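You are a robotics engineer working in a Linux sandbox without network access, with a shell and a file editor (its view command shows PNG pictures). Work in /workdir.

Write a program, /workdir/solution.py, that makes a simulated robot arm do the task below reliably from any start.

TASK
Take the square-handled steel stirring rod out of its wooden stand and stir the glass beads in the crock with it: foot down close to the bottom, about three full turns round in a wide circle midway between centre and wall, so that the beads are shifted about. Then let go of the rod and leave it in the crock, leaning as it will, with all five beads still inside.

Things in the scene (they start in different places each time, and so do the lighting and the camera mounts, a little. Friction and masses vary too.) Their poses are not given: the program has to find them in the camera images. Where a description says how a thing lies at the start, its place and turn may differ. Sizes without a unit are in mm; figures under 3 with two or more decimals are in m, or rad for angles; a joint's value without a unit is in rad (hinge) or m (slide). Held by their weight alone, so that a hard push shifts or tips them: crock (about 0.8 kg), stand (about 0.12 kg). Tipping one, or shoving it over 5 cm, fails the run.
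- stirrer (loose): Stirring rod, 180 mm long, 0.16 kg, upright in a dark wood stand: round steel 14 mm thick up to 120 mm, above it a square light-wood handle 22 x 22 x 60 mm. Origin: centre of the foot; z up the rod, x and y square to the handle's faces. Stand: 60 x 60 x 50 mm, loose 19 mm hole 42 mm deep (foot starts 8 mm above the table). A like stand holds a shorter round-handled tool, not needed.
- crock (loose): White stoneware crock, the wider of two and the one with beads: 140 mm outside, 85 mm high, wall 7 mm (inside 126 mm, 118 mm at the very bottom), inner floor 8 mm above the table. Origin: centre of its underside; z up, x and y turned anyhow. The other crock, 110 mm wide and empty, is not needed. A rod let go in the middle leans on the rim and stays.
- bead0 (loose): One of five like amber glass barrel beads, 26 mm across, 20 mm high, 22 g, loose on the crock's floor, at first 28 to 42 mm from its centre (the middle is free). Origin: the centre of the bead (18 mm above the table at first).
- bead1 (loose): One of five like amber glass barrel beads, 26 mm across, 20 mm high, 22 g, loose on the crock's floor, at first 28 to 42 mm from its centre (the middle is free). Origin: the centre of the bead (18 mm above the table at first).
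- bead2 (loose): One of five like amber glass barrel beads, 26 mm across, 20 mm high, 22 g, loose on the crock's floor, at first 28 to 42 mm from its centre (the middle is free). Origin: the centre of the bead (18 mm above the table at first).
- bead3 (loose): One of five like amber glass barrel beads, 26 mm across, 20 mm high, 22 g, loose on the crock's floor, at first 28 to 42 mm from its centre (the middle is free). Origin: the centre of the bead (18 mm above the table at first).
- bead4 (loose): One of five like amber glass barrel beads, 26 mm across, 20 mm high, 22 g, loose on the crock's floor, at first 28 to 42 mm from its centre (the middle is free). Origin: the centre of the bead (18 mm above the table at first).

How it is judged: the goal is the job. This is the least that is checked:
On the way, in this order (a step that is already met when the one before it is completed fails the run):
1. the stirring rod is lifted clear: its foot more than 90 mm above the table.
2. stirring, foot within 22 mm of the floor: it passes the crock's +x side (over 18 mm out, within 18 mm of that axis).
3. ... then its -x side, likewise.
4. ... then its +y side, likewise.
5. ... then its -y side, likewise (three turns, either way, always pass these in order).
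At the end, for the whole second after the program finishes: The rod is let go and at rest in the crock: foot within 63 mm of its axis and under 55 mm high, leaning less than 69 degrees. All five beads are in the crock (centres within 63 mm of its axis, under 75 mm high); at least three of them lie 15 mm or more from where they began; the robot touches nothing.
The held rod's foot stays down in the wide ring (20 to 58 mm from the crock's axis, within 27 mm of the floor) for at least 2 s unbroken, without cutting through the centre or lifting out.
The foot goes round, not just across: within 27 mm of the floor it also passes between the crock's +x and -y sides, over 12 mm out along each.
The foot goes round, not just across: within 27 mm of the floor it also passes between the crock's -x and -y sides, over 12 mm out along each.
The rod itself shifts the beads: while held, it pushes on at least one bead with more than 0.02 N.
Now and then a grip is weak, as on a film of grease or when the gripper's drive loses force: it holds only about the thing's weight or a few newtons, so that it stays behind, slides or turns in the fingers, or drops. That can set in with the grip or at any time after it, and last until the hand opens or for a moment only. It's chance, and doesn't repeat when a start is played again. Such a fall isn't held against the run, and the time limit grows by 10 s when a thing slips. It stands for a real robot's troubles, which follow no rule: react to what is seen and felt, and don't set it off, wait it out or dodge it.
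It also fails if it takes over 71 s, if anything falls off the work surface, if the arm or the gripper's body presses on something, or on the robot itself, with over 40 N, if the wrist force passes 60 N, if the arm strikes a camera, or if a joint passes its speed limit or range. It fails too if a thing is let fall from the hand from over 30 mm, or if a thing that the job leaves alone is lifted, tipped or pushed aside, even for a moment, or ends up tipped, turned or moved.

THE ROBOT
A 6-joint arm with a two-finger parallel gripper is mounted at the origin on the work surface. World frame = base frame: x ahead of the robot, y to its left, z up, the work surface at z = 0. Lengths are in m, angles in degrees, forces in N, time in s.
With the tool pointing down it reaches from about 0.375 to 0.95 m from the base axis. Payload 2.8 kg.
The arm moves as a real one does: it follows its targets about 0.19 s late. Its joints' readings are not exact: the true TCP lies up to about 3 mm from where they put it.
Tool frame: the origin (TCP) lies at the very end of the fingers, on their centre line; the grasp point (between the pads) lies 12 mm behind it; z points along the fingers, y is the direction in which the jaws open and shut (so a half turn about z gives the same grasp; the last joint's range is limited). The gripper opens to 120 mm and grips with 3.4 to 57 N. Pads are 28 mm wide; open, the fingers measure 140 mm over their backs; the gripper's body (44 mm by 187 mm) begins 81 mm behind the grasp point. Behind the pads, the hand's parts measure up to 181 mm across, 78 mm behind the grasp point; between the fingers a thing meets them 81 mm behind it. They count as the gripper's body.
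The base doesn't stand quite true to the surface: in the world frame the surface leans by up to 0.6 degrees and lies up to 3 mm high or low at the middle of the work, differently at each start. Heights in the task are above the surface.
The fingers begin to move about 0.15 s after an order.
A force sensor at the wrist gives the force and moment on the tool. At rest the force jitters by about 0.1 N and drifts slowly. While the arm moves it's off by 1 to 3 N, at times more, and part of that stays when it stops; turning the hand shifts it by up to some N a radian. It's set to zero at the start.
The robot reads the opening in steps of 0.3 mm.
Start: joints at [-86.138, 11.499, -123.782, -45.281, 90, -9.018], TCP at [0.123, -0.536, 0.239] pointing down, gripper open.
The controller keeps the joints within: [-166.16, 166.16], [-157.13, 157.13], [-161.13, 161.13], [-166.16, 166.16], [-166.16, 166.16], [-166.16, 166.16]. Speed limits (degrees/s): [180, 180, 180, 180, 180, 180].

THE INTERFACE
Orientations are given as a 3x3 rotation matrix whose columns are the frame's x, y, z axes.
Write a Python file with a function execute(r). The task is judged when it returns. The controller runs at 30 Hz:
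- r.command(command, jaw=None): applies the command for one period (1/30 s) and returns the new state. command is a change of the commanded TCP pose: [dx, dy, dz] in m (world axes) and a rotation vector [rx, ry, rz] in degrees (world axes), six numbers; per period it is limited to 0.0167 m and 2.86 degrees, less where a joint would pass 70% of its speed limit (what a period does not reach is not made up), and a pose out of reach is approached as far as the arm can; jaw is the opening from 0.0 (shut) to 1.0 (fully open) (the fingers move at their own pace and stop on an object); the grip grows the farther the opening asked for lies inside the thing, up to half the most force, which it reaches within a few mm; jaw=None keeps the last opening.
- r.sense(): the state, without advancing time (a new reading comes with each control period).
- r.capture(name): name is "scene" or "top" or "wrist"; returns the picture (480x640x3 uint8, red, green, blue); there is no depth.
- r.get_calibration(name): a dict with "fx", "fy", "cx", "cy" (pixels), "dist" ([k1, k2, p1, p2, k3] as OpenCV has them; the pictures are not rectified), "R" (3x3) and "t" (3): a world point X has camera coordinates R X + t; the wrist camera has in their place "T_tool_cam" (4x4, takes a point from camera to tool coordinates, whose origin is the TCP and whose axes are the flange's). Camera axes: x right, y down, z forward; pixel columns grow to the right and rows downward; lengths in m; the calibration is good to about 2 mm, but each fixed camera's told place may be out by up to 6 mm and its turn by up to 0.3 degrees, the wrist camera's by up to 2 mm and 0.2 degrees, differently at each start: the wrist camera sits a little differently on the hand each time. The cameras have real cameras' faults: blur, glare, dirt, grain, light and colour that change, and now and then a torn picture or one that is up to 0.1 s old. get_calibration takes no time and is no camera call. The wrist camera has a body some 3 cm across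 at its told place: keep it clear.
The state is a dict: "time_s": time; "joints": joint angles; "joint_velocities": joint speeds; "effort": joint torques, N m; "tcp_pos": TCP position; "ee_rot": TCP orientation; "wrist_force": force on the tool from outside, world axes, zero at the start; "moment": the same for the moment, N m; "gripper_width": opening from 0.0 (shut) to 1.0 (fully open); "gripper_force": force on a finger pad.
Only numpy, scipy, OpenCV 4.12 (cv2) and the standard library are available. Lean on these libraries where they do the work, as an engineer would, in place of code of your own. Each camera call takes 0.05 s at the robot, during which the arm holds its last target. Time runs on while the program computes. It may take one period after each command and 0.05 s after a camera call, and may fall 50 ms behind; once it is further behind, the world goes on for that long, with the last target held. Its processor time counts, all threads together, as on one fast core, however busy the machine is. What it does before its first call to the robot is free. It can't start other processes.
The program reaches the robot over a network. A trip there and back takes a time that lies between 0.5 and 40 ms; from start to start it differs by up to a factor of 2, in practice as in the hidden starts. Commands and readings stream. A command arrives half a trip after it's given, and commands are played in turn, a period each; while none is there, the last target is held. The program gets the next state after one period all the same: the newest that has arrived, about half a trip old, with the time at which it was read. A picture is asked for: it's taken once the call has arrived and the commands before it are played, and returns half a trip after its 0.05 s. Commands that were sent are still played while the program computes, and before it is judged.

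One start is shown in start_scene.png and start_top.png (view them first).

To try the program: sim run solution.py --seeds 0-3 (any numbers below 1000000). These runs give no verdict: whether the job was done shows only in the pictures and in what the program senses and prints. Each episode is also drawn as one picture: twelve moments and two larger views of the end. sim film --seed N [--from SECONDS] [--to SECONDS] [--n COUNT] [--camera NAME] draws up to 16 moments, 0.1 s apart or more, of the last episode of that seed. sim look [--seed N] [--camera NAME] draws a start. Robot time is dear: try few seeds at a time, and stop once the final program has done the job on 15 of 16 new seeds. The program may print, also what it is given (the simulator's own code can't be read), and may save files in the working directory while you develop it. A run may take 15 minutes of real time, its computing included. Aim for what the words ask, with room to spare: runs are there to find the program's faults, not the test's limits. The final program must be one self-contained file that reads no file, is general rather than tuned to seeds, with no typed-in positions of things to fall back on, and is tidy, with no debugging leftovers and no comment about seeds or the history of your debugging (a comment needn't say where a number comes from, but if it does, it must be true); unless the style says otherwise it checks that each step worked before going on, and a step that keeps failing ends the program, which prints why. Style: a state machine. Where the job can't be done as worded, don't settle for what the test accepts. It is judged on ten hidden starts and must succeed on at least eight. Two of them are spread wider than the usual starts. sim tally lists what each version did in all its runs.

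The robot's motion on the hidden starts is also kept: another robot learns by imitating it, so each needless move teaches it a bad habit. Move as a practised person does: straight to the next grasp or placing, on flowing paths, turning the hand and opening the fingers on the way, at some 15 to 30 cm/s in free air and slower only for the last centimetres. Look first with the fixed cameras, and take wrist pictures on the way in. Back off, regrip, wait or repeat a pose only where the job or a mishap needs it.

View /workdir/start_scene.png

View /workdir/start_top.png

```bash
cd /workdir; ls -la; sim --help; sim run --help; sim look --help; sim film --help; nproc; python3 -c "import cv2,scipy,numpy;print(cv2.__version__,scipy.__version__,numpy.__version__)"
```

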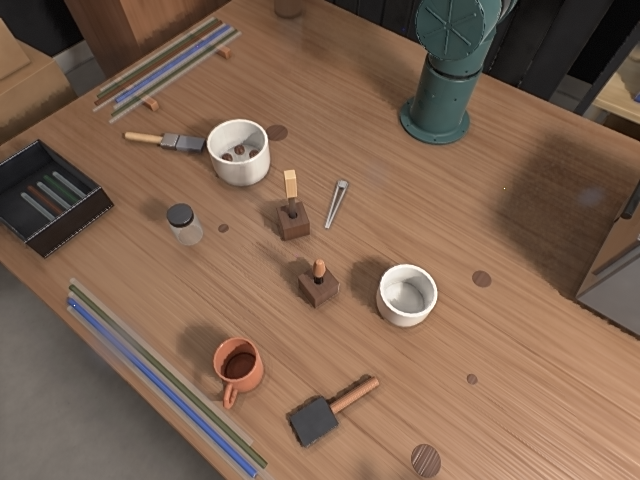

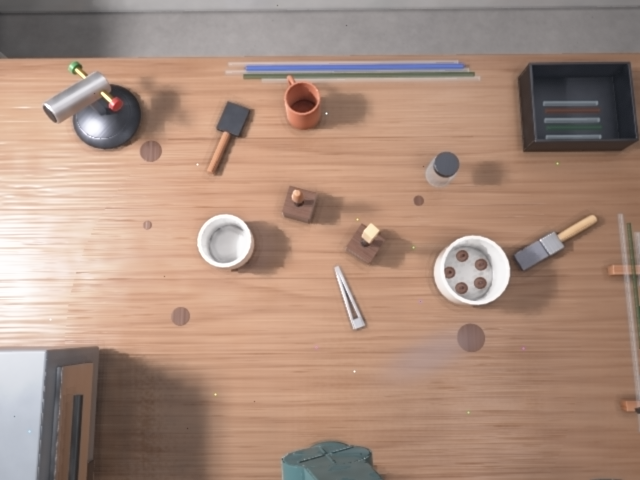

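```text
total 700
drwxr-xr-x  3 agent agent   4096 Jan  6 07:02 .
drwxr-xr-x 23 root  root    4096 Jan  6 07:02 ..
drwxr-xr-x  2 agent agent   4096 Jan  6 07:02 pics
-rw-r--r--  1 agent agent 413361 Jan  1  1970 start_scene.png
-rw-r--r--  1 agent agent 289569 Jan  1  1970 start_top.png
usage: sim [-h] {run,look,film,tally} ...

positional arguments:
  {run,look,film,tally}

options:
  -h, --help            show this help message and exit
usage: sim run [-h] [--seeds SEEDS] [--film] program

positional arguments:
  program

options:
  -h, --help     show this help message and exit
  --seeds SEEDS
  --film
usage: sim look [-h] [--seed SEED] [--camera CAMERA]

options:
  -h, --help       show this help message and exit
  --seed SEED
  --camera CAMERA
usage: sim film [-h] [--seed SEED] [--from START] [--to STOP] [--n N]
                [--camera CAMERA]

options:
  -h, --help       show this help message and exit
  --seed SEED
  --from START
  --to STOP
  --n N
  --camera CAMERA
4
4.12.0 1.16.1 2.3.5
```

```bash
cd /workdir; for s in 0 1 2 3 4 5; do for c in top scene; do sim look --seed $s --camera $c; done; done; sim look --seed 0 --camera wrist; ls pics; sim tally
```

```text
picture: /workdir/pics/look_1.png
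picture: /workdir/pics/look_2.png
picture: /workdir/pics/look_3.png
picture: /workdir/pics/look_4.png
picture: /workdir/pics/look_5.png
picture: /workdir/pics/look_6.png
picture: /workdir/pics/look_7.png
picture: /workdir/pics/look_8.png
picture: /workdir/pics/look_9.png
picture: /workdir/pics/look_10.png
picture: /workdir/pics/look_11.png
picture: /workdir/pics/look_12.png
picture: /workdir/pics/look_13.png
look_1.png
look_10.png
look_11.png
look_12.png
look_13.png
look_2.png
look_3.png
look_4.png
look_5.png
look_6.png
look_7.png
look_8.png
look_9.png
no runs yet
```

```bash
cd /workdir; python3 -c "
import cv2,numpy as np
I=[cv2.imread(f'pics/look_{i}.png') for i in range(1,14)]
print([i.shape for i in I])
cv2.imwrite('m1.png',np.vstack([np.hstack(I[i:i+2]) for i in (0,2,4)]))
cv2.imwrite('m2.png',np.vstack([np.hstack(I[i:i+2]) for i in (6,8,10)]))
"
```

View /workdir/m1.png

View /workdir/m2.png

View /workdir/pics/look_13.png

```text
[(480, 640, 3), (480, 640, 3), (480, 640, 3), (480, 640, 3), (480, 640, 3), (480, 640, 3), (480, 640, 3), (480, 640, 3), (480, 640, 3), (480, 640, 3), (480, 640, 3), (480, 640, 3), (480, 640, 3)]
```

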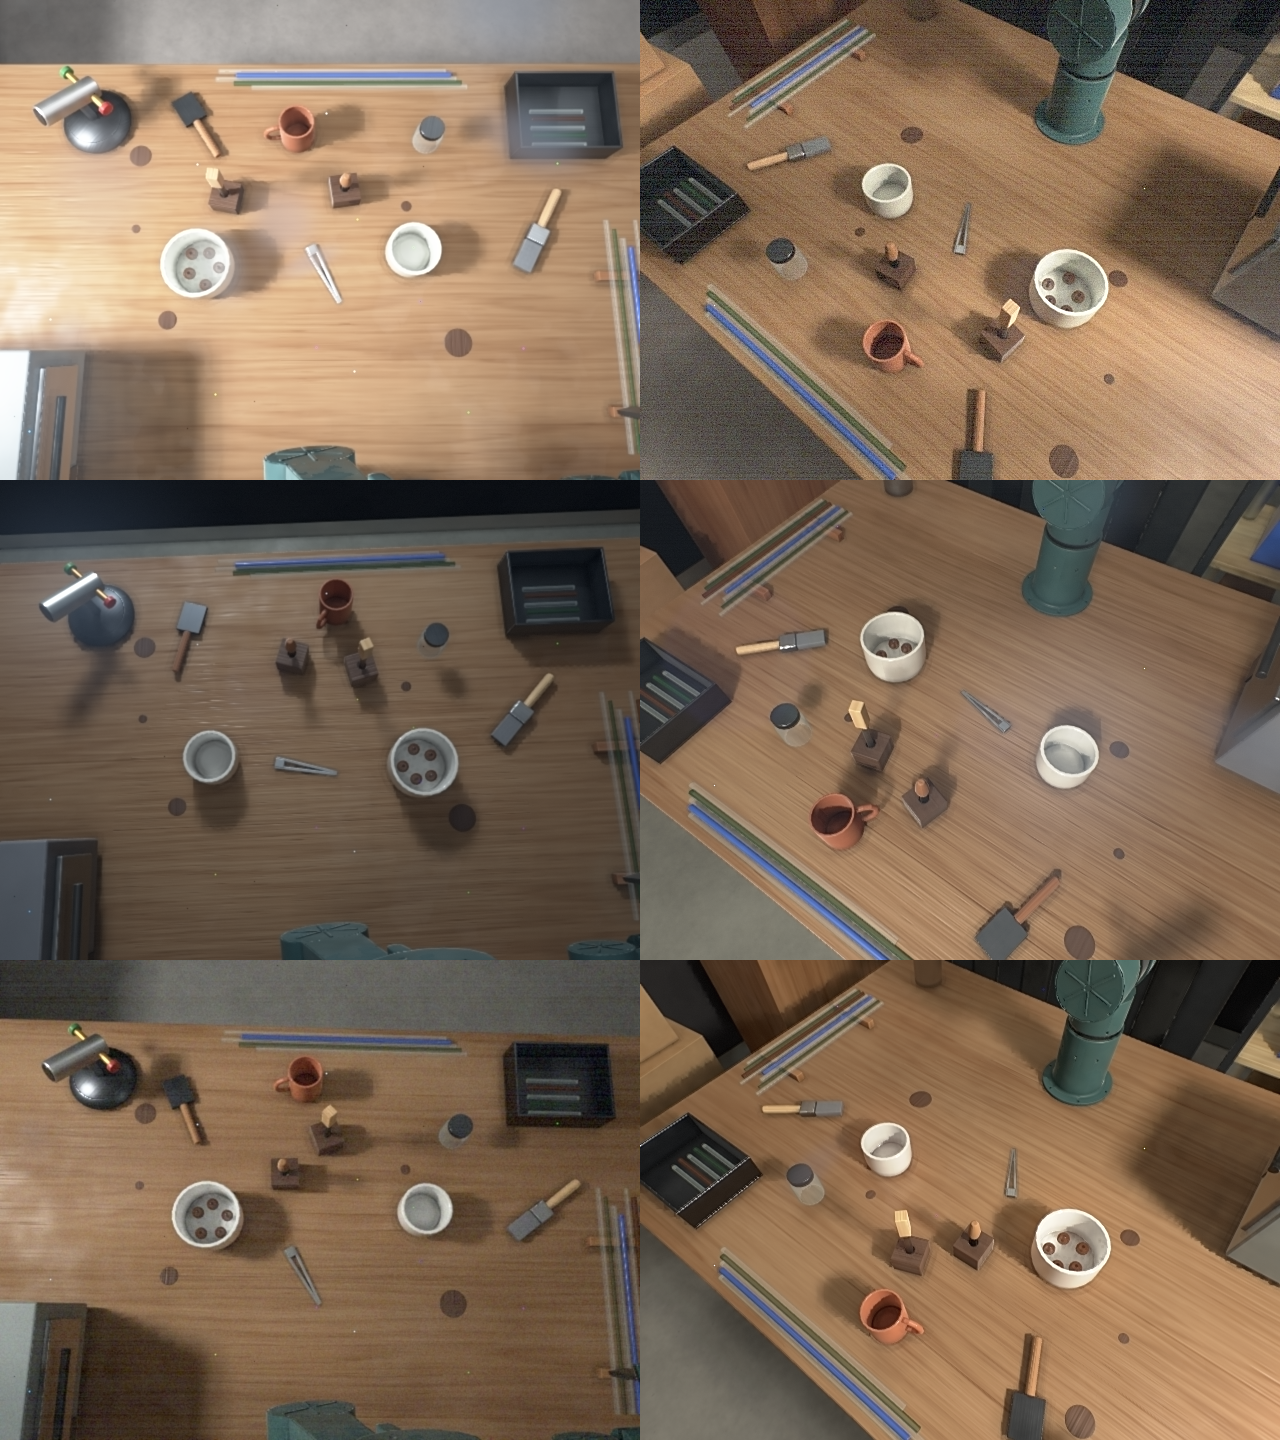

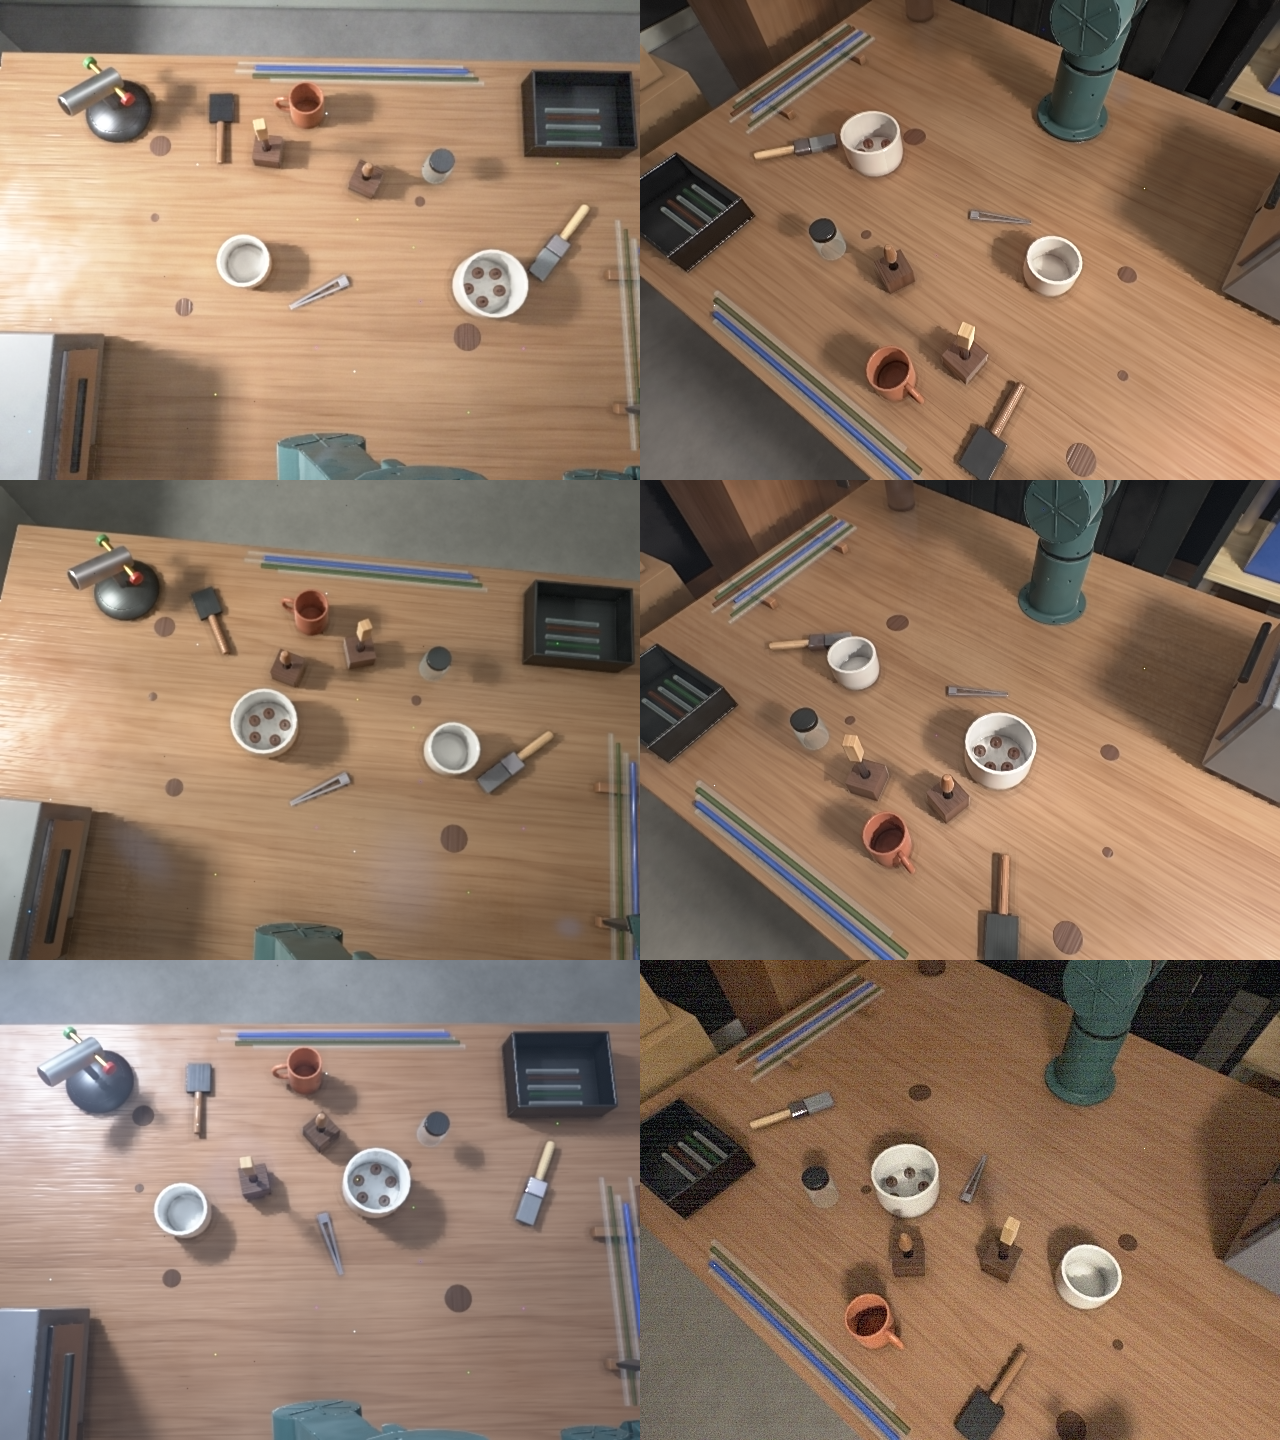

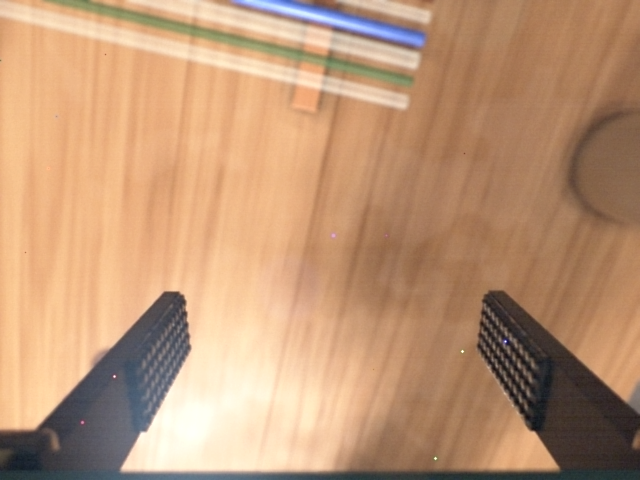

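```bash
cd /workdir; mkdir -p data dev; cat > dev/grab.py <<'E'
import pickle,time,os
import numpy as np
def execute(r):
    d={'cal':{n:r.get_calibration(n) for n in ('top','scene','wrist')},'s':r.sense()}
    d['img']={n:[r.capture(n) for _ in range(2)] for n in ('top','scene')}
    n=len([f for f in os.listdir('/workdir/data') if f.startswith('g')])
    pickle.dump(d,open('/workdir/data/g%d.pkl'%(time.time()*1000),'wb'))
    np.set_printoptions(precision=4,suppress=True)
    if n==0: print(d['cal'],d['s'],r.sense())
E
time sim run dev/grab.py --seeds 0; ls data
```

```text
seed 0: ran (1.51 s)
  peaks (forces smoothed over 0.04 s; joint_speed as a share of its limit): {'wrist_N': 1.13, 'joint_speed': 0.01}
  printed:
    {'top': {'fx': 537.59, 'fy': 537.59, 'cx': 319.5, 'cy': 239.5, 'dist': array([0., 0., 0., 0., 0.]), 'R': array([[-0.0073, -1.    , -0.0038],
           [-0.981 ,  0.0079, -0.1939],
           [ 0.1939,  0.0024, -0.981 ]]), 't': array([-0.0021,  0.5194,  1.0878])}, 'scene': {'fx': 409.8, 'fy': 409.8, 'cx': 316.8, 'cy': 245.8, 'dist': array([0.05, 0.  , 0.  , 0.  , 0.  ]), 'R': array([[-0.6037,  0.7971,  0.0119],
           [ 0.6918,  0.5313, -0.4891],
           [-0.3961, -0.2871, -0.8722]]), 't': array([ 0.2973, -0.3352,  1.1198])}, 'wrist': {'fx': 432.06, 'fy': 431.51, 'cx': 321.39, 'cy': 242.67, 'dist': array([-0.0553,  0.0627, -0.0009,  0.0009, -0.0205]), 'T_tool_cam': array([[-0.0002, -0.9563, -0.2925,  0.0819],
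           [ 1.    ,  0.0001, -0.0012, -0.0042],
           [ 0.0011, -0.2925,  0.9563, -0.1618],
           [ 0.    ,  0.    ,  0.    ,  1.    ]])}} {'time_s': 0.0, 'joints': array([ -86.1394,   11.784 , -124.1695,  -45.0042,   89.9995,   -9.0217]), 'joint_velocities': array([-0.0035,  0.763 , -1.3538,  0.9413, -0.1456, -0.0127]), 'effort': array([ -0.1128, -22.8249,  15.2307,  -3.827 ,  -0.0047,   0.0133]), 'tcp_pos': array([ 0.1223, -0.5311,  0.2318]), 'ee_rot': array([[ 0.2229, -0.9748, -0.0011],
           [-0.9747, -0.2229,  0.0165],
           [-0.0164, -0.0026, -0.9999]]), 'wrist_force': array([0., 0., 0.]), 'moment': array([-0.    , -0.0005,  0.0003]), 'gripper_force': 0.0, 'gripper_width': 1.0001332445036641} {'time_s': 0.2083, 'joints': array([ -86.1372,   11.7818, -124.1652,  -45.0095,   89.9992,   -9.0155]), 'joint_velocities': array([ 0.1323, -0.4623,  0.7804, -0.6836,  0.1476,  0.0028]), 'effort': array([ -0.1844, -22.9297,  15.187 ,  -3.7588,   0.0017,  -0.0078]), 'tcp_pos': array([ 0.1223, -0.5312,  0.2319]), 'ee_rot': array([[ 0.2229, -0.9748, -0.0011],
           [-0.9747, -0.2229,  0.0163],
           [-0.0162, -0.0026, -0.9999]]), 'wrist_force': array([-0.4509,  0.3262,  0.53  ]), 'moment': array([-0.0085,  0.0034, -0.0004]), 'gripper_force': 0.0, 'gripper_width': 1.0001332445036641}
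1 run
g1799219099866.pkl

real	0m8.774s
user	0m0.055s
sys	0m0.015s
```

```bash
cd /workdir; sim run dev/grab.py --seeds 1-15 | grep -c ran; ls data; sim tally; python3 -c "
import pickle,glob,numpy as np
np.set_printoptions(precision=3,suppress=True,linewidth=200)
for f in sorted(glob.glob('data/g*')):
    d=pickle.load(open(f,'rb'));c=d['cal']
    print([(c[n]['fx'],-c[n]['R'].T@c[n]['t']) for n in ('top','scene')],c['wrist']['T_tool_cam'][:3,3],d['s']['tcp_pos'])
"
```

```text
15
g1799219099866.pkl
g1799219120338.pkl
g1799219120817.pkl
g1799219121706.pkl
g1799219122062.pkl
g1799219128019.pkl
g1799219132427.pkl
g1799219134503.pkl
g1799219134560.pkl
g1799219139648.pkl
g1799219142908.pkl
g1799219146258.pkl
g1799219148214.pkl
g1799219151792.pkl
g1799219153872.pkl
g1799219157692.pkl
version 1, dev/grab.py: 16 runs, on seeds 0-15; peak wrist force 1 N, highest fall 0 mm, largest shift of a thing to be left alone 0 mm
The program as it stands hasn't run.
[(537.59, array([ 0.299, -0.009,  1.168])), (409.8, array([0.855, 0.263, 0.809]))] [ 0.082 -0.004 -0.162] [ 0.122 -0.531  0.232]
[(537.59, array([0.293, 0.005, 1.188])), (409.8, array([0.865, 0.256, 0.794]))] [ 0.082 -0.004 -0.162] [ 0.122 -0.532  0.234]
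[(537.59, array([0.29 , 0.017, 1.191])), (409.8, array([0.873, 0.268, 0.793]))] [ 0.082 -0.004 -0.162] [ 0.122 -0.532  0.234]
[(537.59, array([0.291, 0.009, 1.188])), (409.8, array([0.864, 0.246, 0.764]))] [ 0.082 -0.004 -0.162] [ 0.122 -0.534  0.235]
[(537.59, array([ 0.289, -0.003,  1.194])), (409.8, array([0.876, 0.284, 0.792]))] [ 0.082 -0.004 -0.162] [ 0.122 -0.532  0.234]
[(537.59, array([0.291, 0.01 , 1.177])), (409.8, array([0.861, 0.248, 0.792]))] [ 0.082 -0.004 -0.162] [ 0.122 -0.531  0.232]
[(537.59, array([ 0.326, -0.008,  1.183])), (409.8, array([0.862, 0.26 , 0.798]))] [ 0.082 -0.004 -0.162] [ 0.122 -0.535  0.237]
[(537.59, array([0.317, 0.018, 1.183])), (409.8, array([0.891, 0.267, 0.764]))] [ 0.082 -0.004 -0.162] [ 0.123 -0.535  0.237]
[(537.59, array([ 0.272, -0.011,  1.17 ])), (409.8, array([0.845, 0.244, 0.771]))] [ 0.082 -0.004 -0.162] [ 0.123 -0.535  0.237]
[(537.59, array([0.299, 0.012, 1.192])), (409.8, array([0.868, 0.277, 0.774]))] [ 0.082 -0.004 -0.162] [ 0.123 -0.535  0.237]
[(537.59, array([ 0.326, -0.006,  1.199])), (409.8, array([0.863, 0.269, 0.789]))] [ 0.082 -0.004 -0.162] [ 0.122 -0.532  0.234]
[(537.59, array([0.283, 0.004, 1.193])), (409.8, array([0.846, 0.286, 0.788]))] [ 0.082 -0.004 -0.162] [ 0.123 -0.534  0.235]
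[(537.59, array([0.293, 0.021, 1.179])), (409.8, array([0.856, 0.277, 0.803]))] [ 0.082 -0.004 -0.162] [ 0.122 -0.531  0.232]
[(537.59, array([0.322, 0.002, 1.194])), (409.8, array([0.884, 0.266, 0.793]))] [ 0.082 -0.004 -0.162] [ 0.123 -0.535  0.237]
[(537.59, array([0.307, 0.012, 1.183])), (409.8, array([0.87 , 0.26 , 0.785]))] [ 0.082 -0.004 -0.162] [ 0.122 -0.534  0.235]
[(537.59, array([0.286, 0.003, 1.189])), (409.8, array([0.855, 0.236, 0.777]))] [ 0.082 -0.004 -0.162] [ 0.123 -0.535  0.237]
```

```bash
cd /workdir; cat > dev/common.py <<'E'
import pickle,glob,numpy as np,cv2
np.set_printoptions(precision=4,suppress=True,linewidth=200)
def starts():
    return [pickle.load(open(f,'rb')) for f in sorted(glob.glob('/workdir/data/g*'))]
def tile(L,n):
    L=list(L)
    while len(L)%n: L.append(np.zeros_like(L[0]))
    return np.vstack([np.hstack(L[i:i+n]) for i in range(0,len(L),n)])
def save(name,im): cv2.imwrite('/workdir/'+name,im[...,::-1] if im.ndim==3 else im)
E
cd dev; python3 -c "
from common import *
D=starts()
save('m1.png',tile([d['img']['top'][0][60:340,130:540] for d in D],4))
save('m2.png',tile([d['img']['scene'][0][90:400,130:530] for d in D],4))
"
```

View /workdir/m1.png

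View /workdir/m2.png

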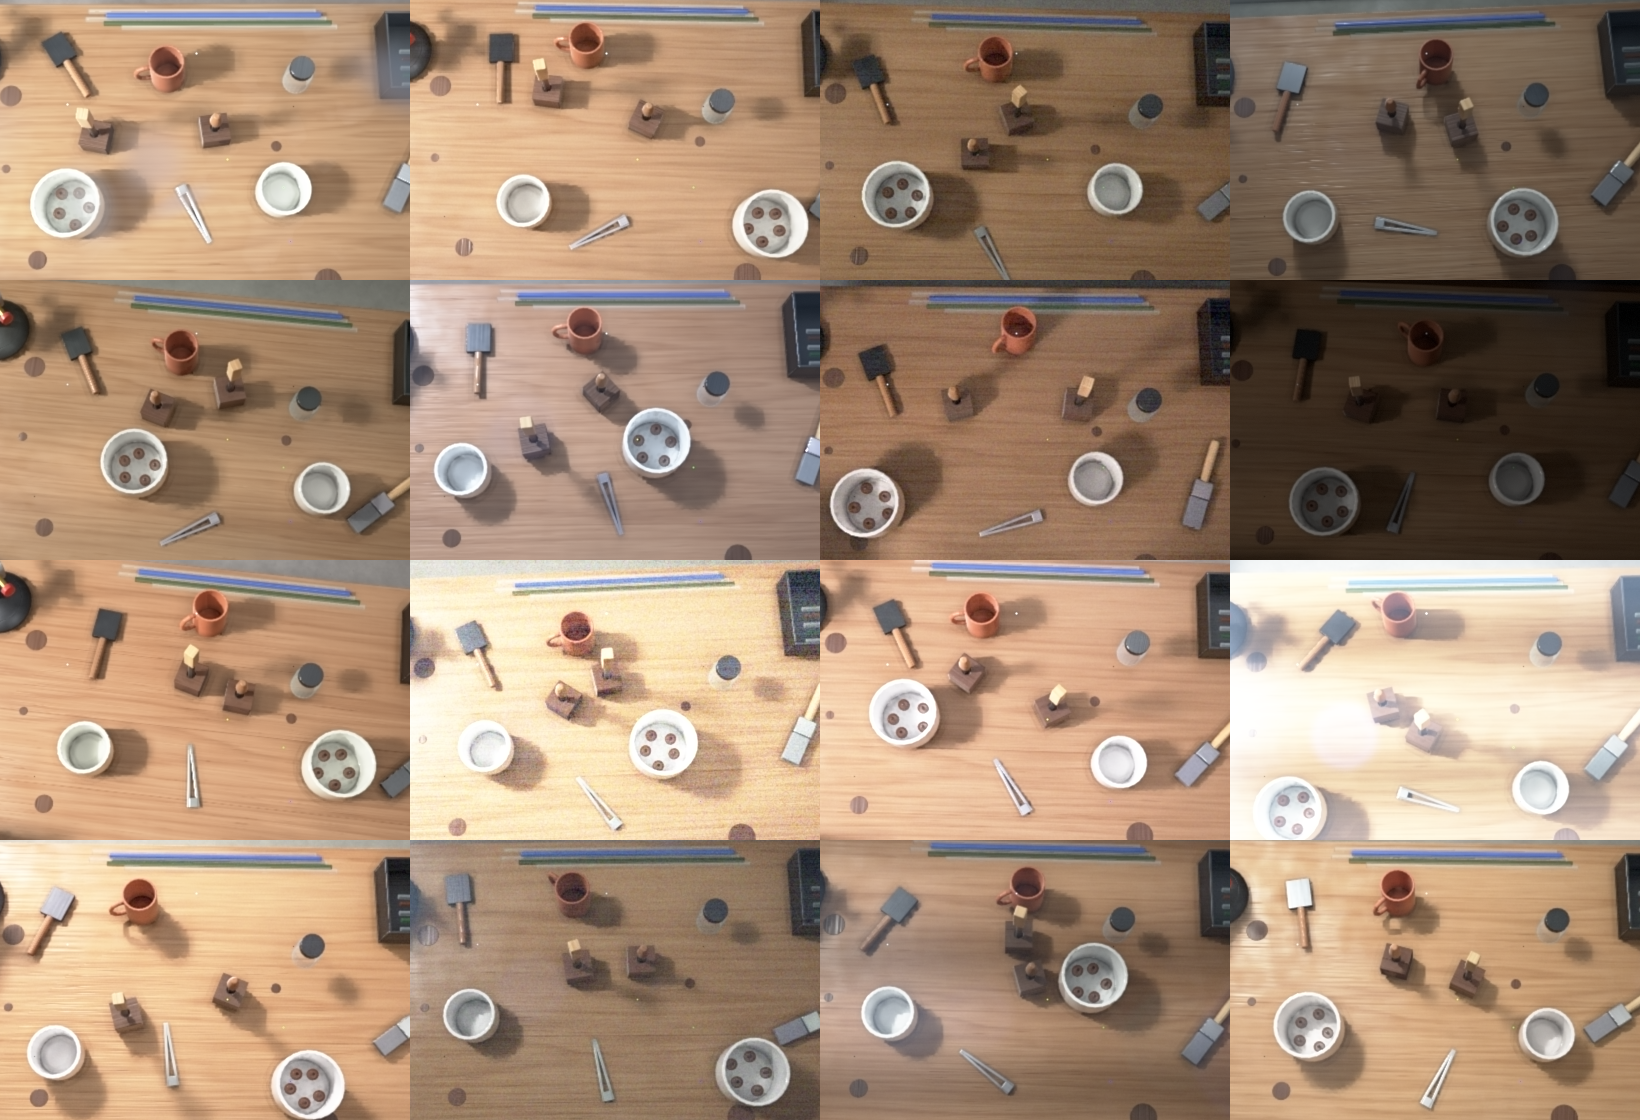

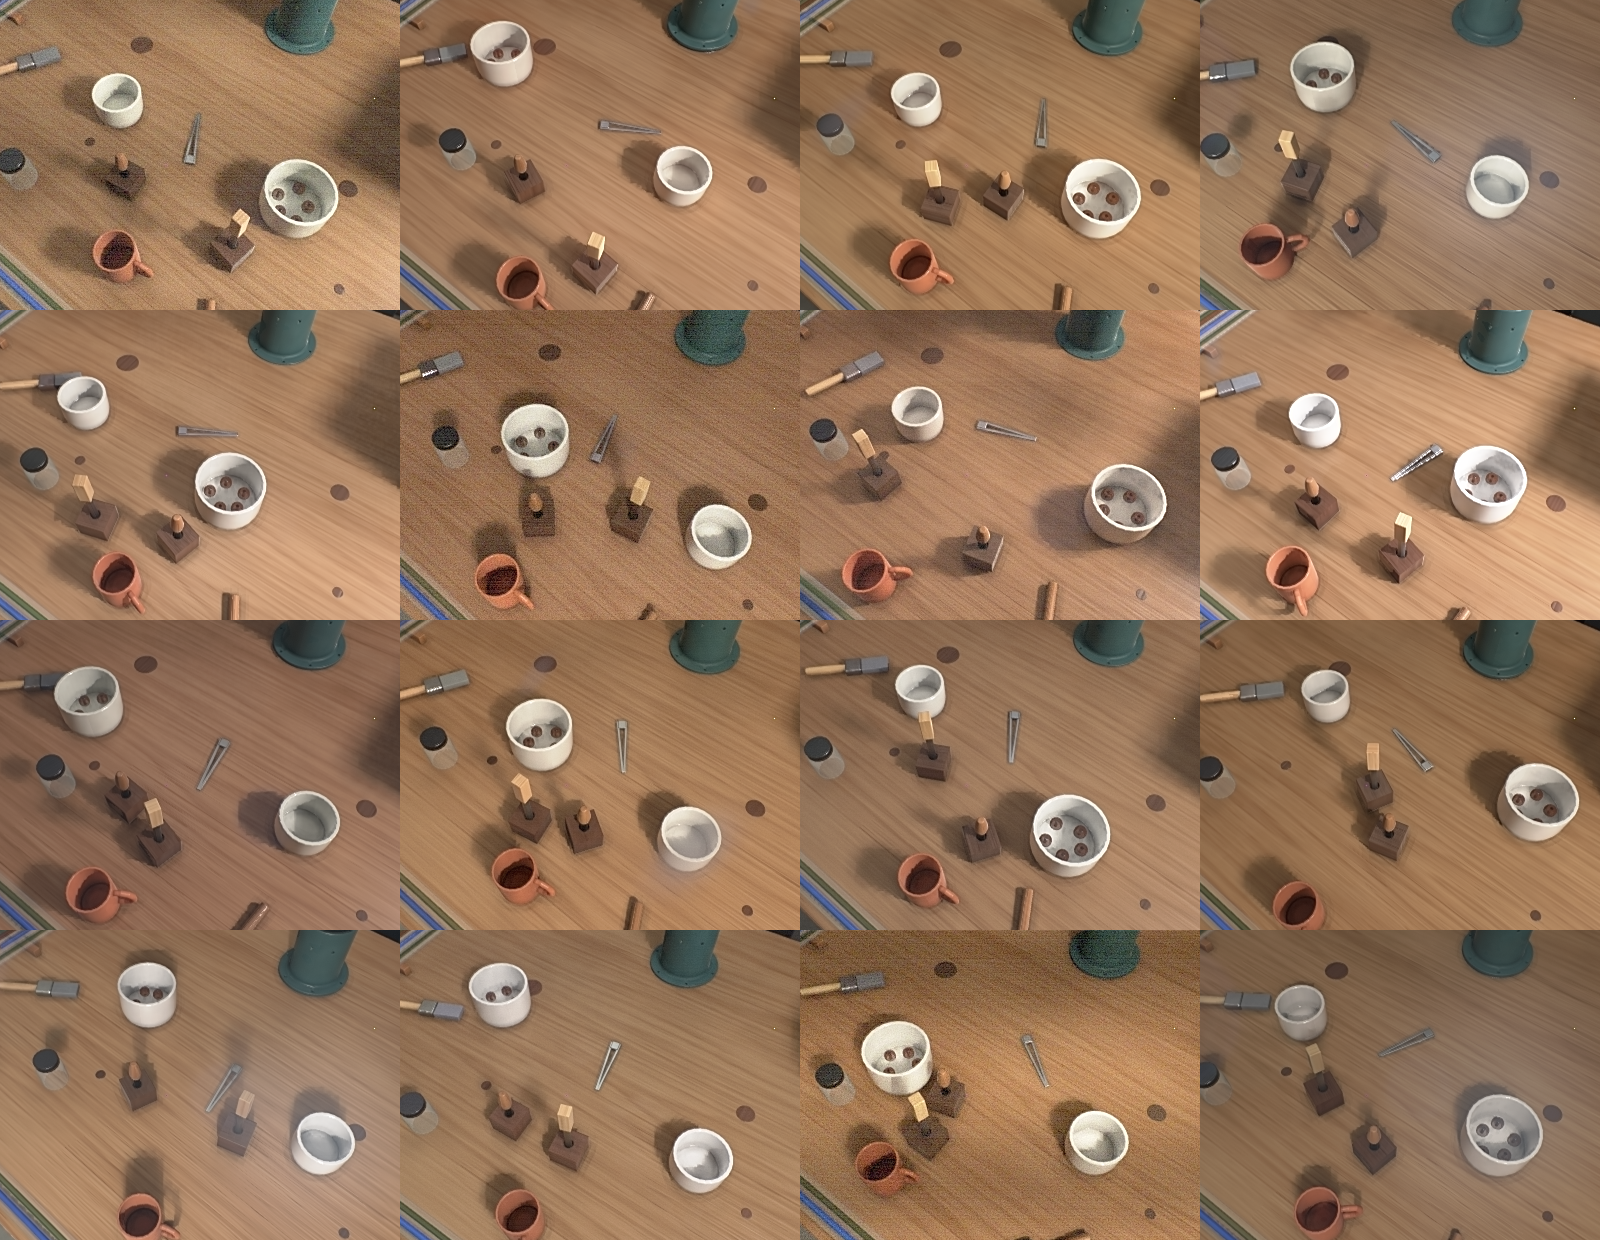

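```bash
cd /workdir/dev; cat > vis0.py <<'E'
import numpy as np, cv2
class View:
    def __init__(s,img,cal,R=None,t=None):
        s.img=img; s.cal=cal
        s.R=np.array(cal['R']) if R is None else R
        s.t=np.array(cal['t']) if t is None else t
        s.eye=-s.R.T@s.t
        f=cv2.medianBlur(img,3).astype(np.float32)
        s.log=np.log(f+0.15*f.mean())
    def project(s,P):
        c=s.cal;X=P@s.R.T+s.t
        z=np.maximum(X[...,2],1e-3)
        x,y=X[...,0]/z,X[...,1]/z
        k1,k2,p1,p2,k3=c['dist'];q=np.minimum(x*x+y*y,1.2)
        k=1+q*(k1+q*(k2+q*k3))
        return np.stack([c['fx']*(x*k+2*p1*x*y+p2*(q+2*x*x))+c['cx'],c['fy']*(y*k+p1*(q+2*y*y)+2*p2*x*y)+c['cy']],-1).astype(np.float32)
CELL=.002
GX,GY=np.meshgrid(np.arange(.2,.95,CELL),np.arange(-.55,.55,CELL),indexing='ij')
def plan(v,ch,z):
    uv=v.project(np.stack([GX,GY,np.full_like(GX,z)],-1))
    return cv2.remap(ch,uv,None,cv2.INTER_LINEAR,borderMode=cv2.BORDER_REPLICATE)
def sector_means(m,r0,r1,n=1):
    k=int(r1/CELL)+1;a,b=np.mgrid[-k:k+1,-k:k+1]*CELL
    r=np.hypot(a,b);sec=((np.arctan2(b,a)/(2*np.pi)%1)*n).astype(int)%n
    out=[]
    for i in range(n):
        w=((r>=r0)&(r<=r1)&(sec==i)).astype(np.float32)
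        out.append(cv2.filter2D(m,-1,w/w.sum(),borderType=cv2.BORDER_REPLICATE))
    return np.array(out)
def fuse(maps):
    k=cv2.getStructuringElement(cv2.MORPH_ELLIPSE,(9,9))
    return sum(.7*cv2.dilate(m,k)+.3*m for m in maps)
def crock_map(v):
    m=plan(v,v.log[...,2],.085)
    d=sector_means(m,.062,.069,8)-sector_means(m,.074,.082,8)
    d=np.sort(d,0)
    s=np.clip(d[:6],-.2,.5).mean(0)
    return s/max(s.max(),.1)
def rod_map(v):
    g=v.log[...,:2].mean(-1)
    m=plan(v,g,.172)
    h=np.sort(sector_means(m,0,.009)-sector_means(m,.02,.03,6),0)[1:4].mean(0)
    m=plan(v,g,.04)
    s=np.sort(sector_means(m,.052,.064,6)-sector_means(m,.012,.028),0)[1:4].mean(0)
    q=np.sqrt(np.clip(h,0,.5)*np.clip(s,0,.5))
    return q/max(q.max(),.1)
def peaks(m,n=2):
    m=m.copy();o=[]
    for _ in range(n):
        i=np.unravel_index(m.argmax(),m.shape);o.append((GX[i],GY[i],m[i]))
        m[np.hypot(GX-GX[i],GY-GY[i])<.04]=-1
    return np.array(o)
if __name__=='__main__':
    from common import *
    import time
    T=[]
    for d in starts():
        t=time.process_time()
        V=[View(d['img'][n][0],d['cal'][n]) for n in('top','scene')]
        c=peaks(fuse([crock_map(v) for v in V]));r=peaks(fuse([rod_map(v) for v in V]))
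        print(c[0],c[1,2].round(2),r[0],r[1,2].round(2),time.process_time()-t)
        for v in V:
            for P in ([*c[0,:2],.085],[*r[0,:2],.188]):
                u=v.project(np.array(P));v.img=v.img.copy();cv2.circle(v.img,tuple(u.astype(int)),3,(0,0,255),-1)
        T.append(V[1].img[90:400,130:530])
    save('m1.png',tile(T,4))
E
python3 vis0.py
```

View /workdir/m1.png

```text
[0.458  0.248  1.7444] 0.65 [0.612  0.2    1.6403] 1.35 3.7599705629999995
[ 0.412 -0.33   1.932] 0.53 [0.808  0.06   1.5135] 1.13 3.1520939109999997
[0.478  0.234  1.9928] 0.61 [ 0.67   -0.01    1.6529] 1.6 3.0186266820000007
[ 0.418  -0.204   1.8201] 0.51 [ 0.786  -0.024   1.7527] 1.54 3.0737726750000007
[0.5    0.132  1.9908] 0.54 [0.78   0.06   1.5556] 1.25 3.534247326999999
[ 0.546  -0.12    1.9657] 0.53 [0.8   0.036 1.661] 1.59 3.2292356720000015
[0.426 0.29  2.   ] 0.51 [ 0.65 -0.16  1.67] 1.24 3.737646183999999
[0.426  0.184  1.9808] 0.71 [0.642  0.124  1.6391] 1.61 4.429330769
[ 0.492 -0.29   2.   ] 0.42 [0.66   0.036  1.7156] 1.17 3.676631095000001
[ 0.506  -0.128   1.9682] 0.49 [ 0.668  -0.02    1.4321] 1.35 3.273449089000003
[0.548  0.22   1.9627] 0.59 [0.792  0.064  1.6179] 1.38 4.666698585000006
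[0.364  0.288  1.8883] 0.49 [0.824  0.066  1.2014] 1.12 3.2159806860000018
[ 0.38   -0.246   1.9635] 0.49 [0.788  0.102  1.5998] 1.12 3.4847075559999965
[ 0.394  -0.308   1.9796] 0.53 [0.806  0.064  1.8701] 1.53 3.0630775220000004
[ 0.594  -0.174   1.9964] 0.56 [ 0.686  -0.014   1.7304] 1.61 3.0018085479999996
[0.484  0.254  1.9756] 0.49 [0.796  0.074  1.7527] 1.54 3.005739747
```

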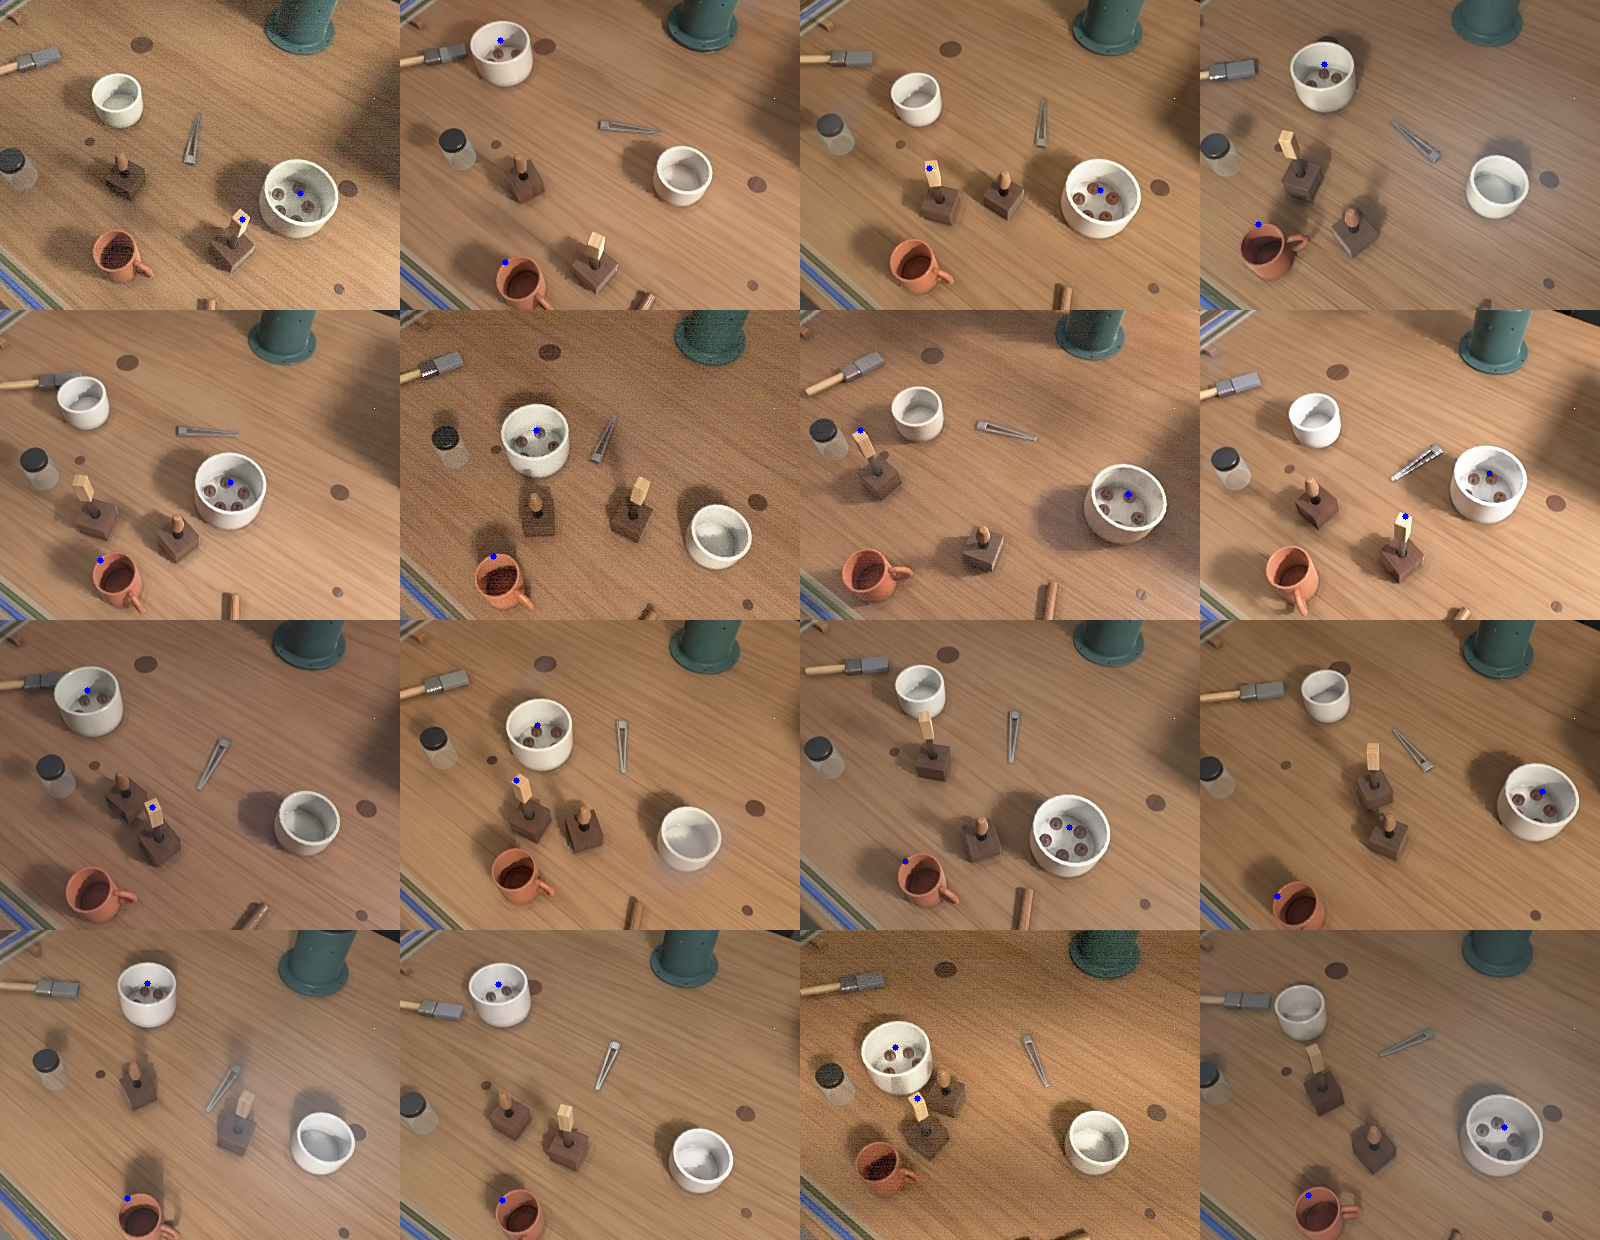

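```bash
cd /workdir/dev; cat > vis0.py <<'E'
import numpy as np, cv2
cv2.setNumThreads(1)
class View:
    def __init__(s,img,cal,R=None,t=None):
        s.img=img; s.cal=cal
        s.R=np.array(cal['R']) if R is None else R
        s.t=np.array(cal['t']) if t is None else t
        s.eye=-s.R.T@s.t
        f=cv2.GaussianBlur(img.astype(np.float32),(0,0),.8)
        s.log=cv2.log(f+np.float32(0.15*f.mean()))
    def project(s,P):
        c=s.cal;X=P@s.R.T+s.t
        z=np.maximum(X[...,2],1e-3)
        x,y=X[...,0]/z,X[...,1]/z
        k1,k2,p1,p2,k3=c['dist'];q=np.minimum(x*x+y*y,1.2)
        k=1+q*(k1+q*(k2+q*k3))
        return np.stack([c['fx']*(x*k+2*p1*x*y+p2*(q+2*x*x))+c['cx'],c['fy']*(y*k+p1*(q+2*y*y)+2*p2*x*y)+c['cy']],-1).astype(np.float32)
CELL=.004
GX,GY=np.meshgrid(np.arange(.2,.95,CELL),np.arange(-.55,.55,CELL),indexing='ij')
def plan(v,z):
    uv=v.project(np.stack([GX,GY,np.full_like(GX,z)],-1))
    return cv2.remap(v.log,uv,None,cv2.INTER_LINEAR,borderMode=cv2.BORDER_REPLICATE)
def ring(m,r,n):
    return np.array([cv2.warpAffine(m,np.array([[1,0,r/CELL*np.cos(a)],[0,1,r/CELL*np.sin(a)]]),m.shape[1::-1],borderMode=cv2.BORDER_REPLICATE) for a in np.arange(n)*2*np.pi/n])
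def fuse(maps):
    k=cv2.getStructuringElement(cv2.MORPH_ELLIPSE,(5,5))
    return sum(.7*cv2.dilate(m,k)+.3*m for m in maps)
def crock_map(v):
    m=plan(v,.085)[...,2].copy()
    d=np.sort(ring(m,.066,16)-ring(m,.078,16),0)
    s=np.clip(d[:12],-.2,.5).mean(0)
    return s/max(s.max(),.1)
def background(m):
    from scipy.ndimage import median_filter
    s=median_filter(m[::5,::5],size=(9,9,1))
    return cv2.resize(s,m.shape[1::-1])
def rod_map(v):
    m=plan(v,.175); bg=background(m)
    g=cv2.blur(m[...,1],(3,3))
    around=np.sort(ring(g,.026,8),0)[5]
    h=np.minimum(g-around,g-bg[...,1]+.05)
    m=cv2.blur(plan(v,.04)-bg,(3,3))
    dark=np.sort(ring(-m[...,0],.02,8),0)[2]
    red=ring(m[...,0]-m[...,1],.02,8).mean(0)
    q=np.sqrt(np.clip(h,0,.4)*np.clip(dark-2*np.maximum(red,0),0,.5))
    return q/max(q.max(),.1)
def peaks(m,n=2):
    m=m.copy();o=[]
    for _ in range(n):
        i=np.unravel_index(m.argmax(),m.shape);o.append((GX[i],GY[i],m[i]))
        m[np.hypot(GX-GX[i],GY-GY[i])<.04]=-1
    return np.array(o)
if __name__=='__main__':
    from common import *
    import time
    T=[]
    for d in starts():
        t=time.process_time()
        V=[View(d['img'][n][0],d['cal'][n]) for n in('top','scene')]
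        M=[rod_map(v) for v in V]
        c=peaks(fuse([crock_map(v) for v in V]));r=peaks(fuse(M))
        print(c[0],c[1,2].round(2),r[0],r[1],[peaks(m)[:,2].round(2) for m in M],round(time.process_time()-t,2))
        for v in V:
            for P in ([*c[0,:2],.085],[*r[0,:2],.188]):
                u=v.project(np.array(P));v.img=v.img.copy();cv2.circle(v.img,tuple(u.astype(int)),3,(0,0,255),-1)
        T.append(V[1].img[90:400,130:530])
    save('m1.png',tile(T,4))
E
OMP_NUM_THREADS=1 python3 vis0.py
```

View /workdir/m1.png

```text
[0.46   0.246  1.7291] 0.54 [0.608  0.198  1.5346] [0.632  0.166  1.1409] [array([1.  , 0.82]), array([1.  , 0.88])] 0.75
[ 0.412  -0.33    1.9295] 0.3 [0.704  0.142  1.5901] [0.772  0.43   1.0646] [array([1.  , 0.62]), array([1.  , 0.73])] 0.22
[0.476  0.234  1.9682] 0.44 [ 0.668  -0.018   1.7339] [0.78   0.442  1.0666] [array([1.  , 0.84]), array([1.  , 0.75])] 0.23
[ 0.42   -0.202   1.8151] 0.37 [ 0.64   -0.094   1.7448] [0.764  0.53   1.1504] [array([1., 1.]), array([1.  , 0.91])] 0.21
[0.5    0.13   1.9908] 0.41 [ 0.688  -0.058   1.6372] [0.492  0.17   1.1598] [array([1.  , 0.68]), array([1.  , 0.85])] 0.16
[ 0.544  -0.122   1.9288] 0.39 [0.556  0.134  1.6585] [0.732  0.458  1.3081] [array([1.  , 0.77]), array([1. , 0.7])] 0.17
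[0.428 0.29  1.998] 0.34 [ 0.652  -0.162   1.6953] [0.524  0.246  1.0948] [array([1.  , 0.96]), array([1.  , 0.94])] 0.16
[0.424  0.186  1.9704] 0.54 [0.648  0.118  1.7007] [0.764 0.422 1.   ] [array([1., 1.]), array([1.  , 0.75])] 0.16
[ 0.492 -0.29   2.   ] 0.33 [0.66   0.034  1.9799] [ 0.512  -0.442   1.0981] [array([1.  , 0.94]), array([1.  , 0.86])] 0.13
[ 0.504  -0.13    1.9684] 0.34 [ 0.668 -0.022  1.339] [0.744  0.466  1.1309] [array([1.  , 0.79]), array([1.  , 0.77])] 0.13
[0.548  0.222  1.9606] 0.46 [ 0.576  -0.102   1.6952] [0.54   0.258  1.2818] [array([1.  , 0.78]), array([1.  , 0.95])] 0.12
[0.364  0.286  1.8518] 0.47 [0.532  0.006  1.6575] [0.756  0.426  1.2589] [array([1.  , 0.98]), array([1. , 0.9])] 0.12
[ 0.38   -0.246   1.9697] 0.47 [0.532  0.138  1.6703] [ 0.388  -0.282   1.0505] [array([1.  , 0.84]), array([1.  , 0.65])] 0.14
[ 0.396  -0.31    1.9771] 0.38 [0.636  0.054  1.5787] [0.736  0.454  1.3928] [array([1.  , 0.96]), array([1.  , 0.72])] 0.14
[ 0.592 -0.174  2.   ] 0.41 [ 0.692  -0.018   1.8243] [0.732  0.458  1.3095] [array([1., 1.]), array([1.  , 0.96])] 0.13
[0.484 0.254 2.   ] 0.32 [ 0.6    -0.086   1.9484] [0.78   0.506  1.2089] [array([1., 1.]), array([1.  , 0.58])] 0.14
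```

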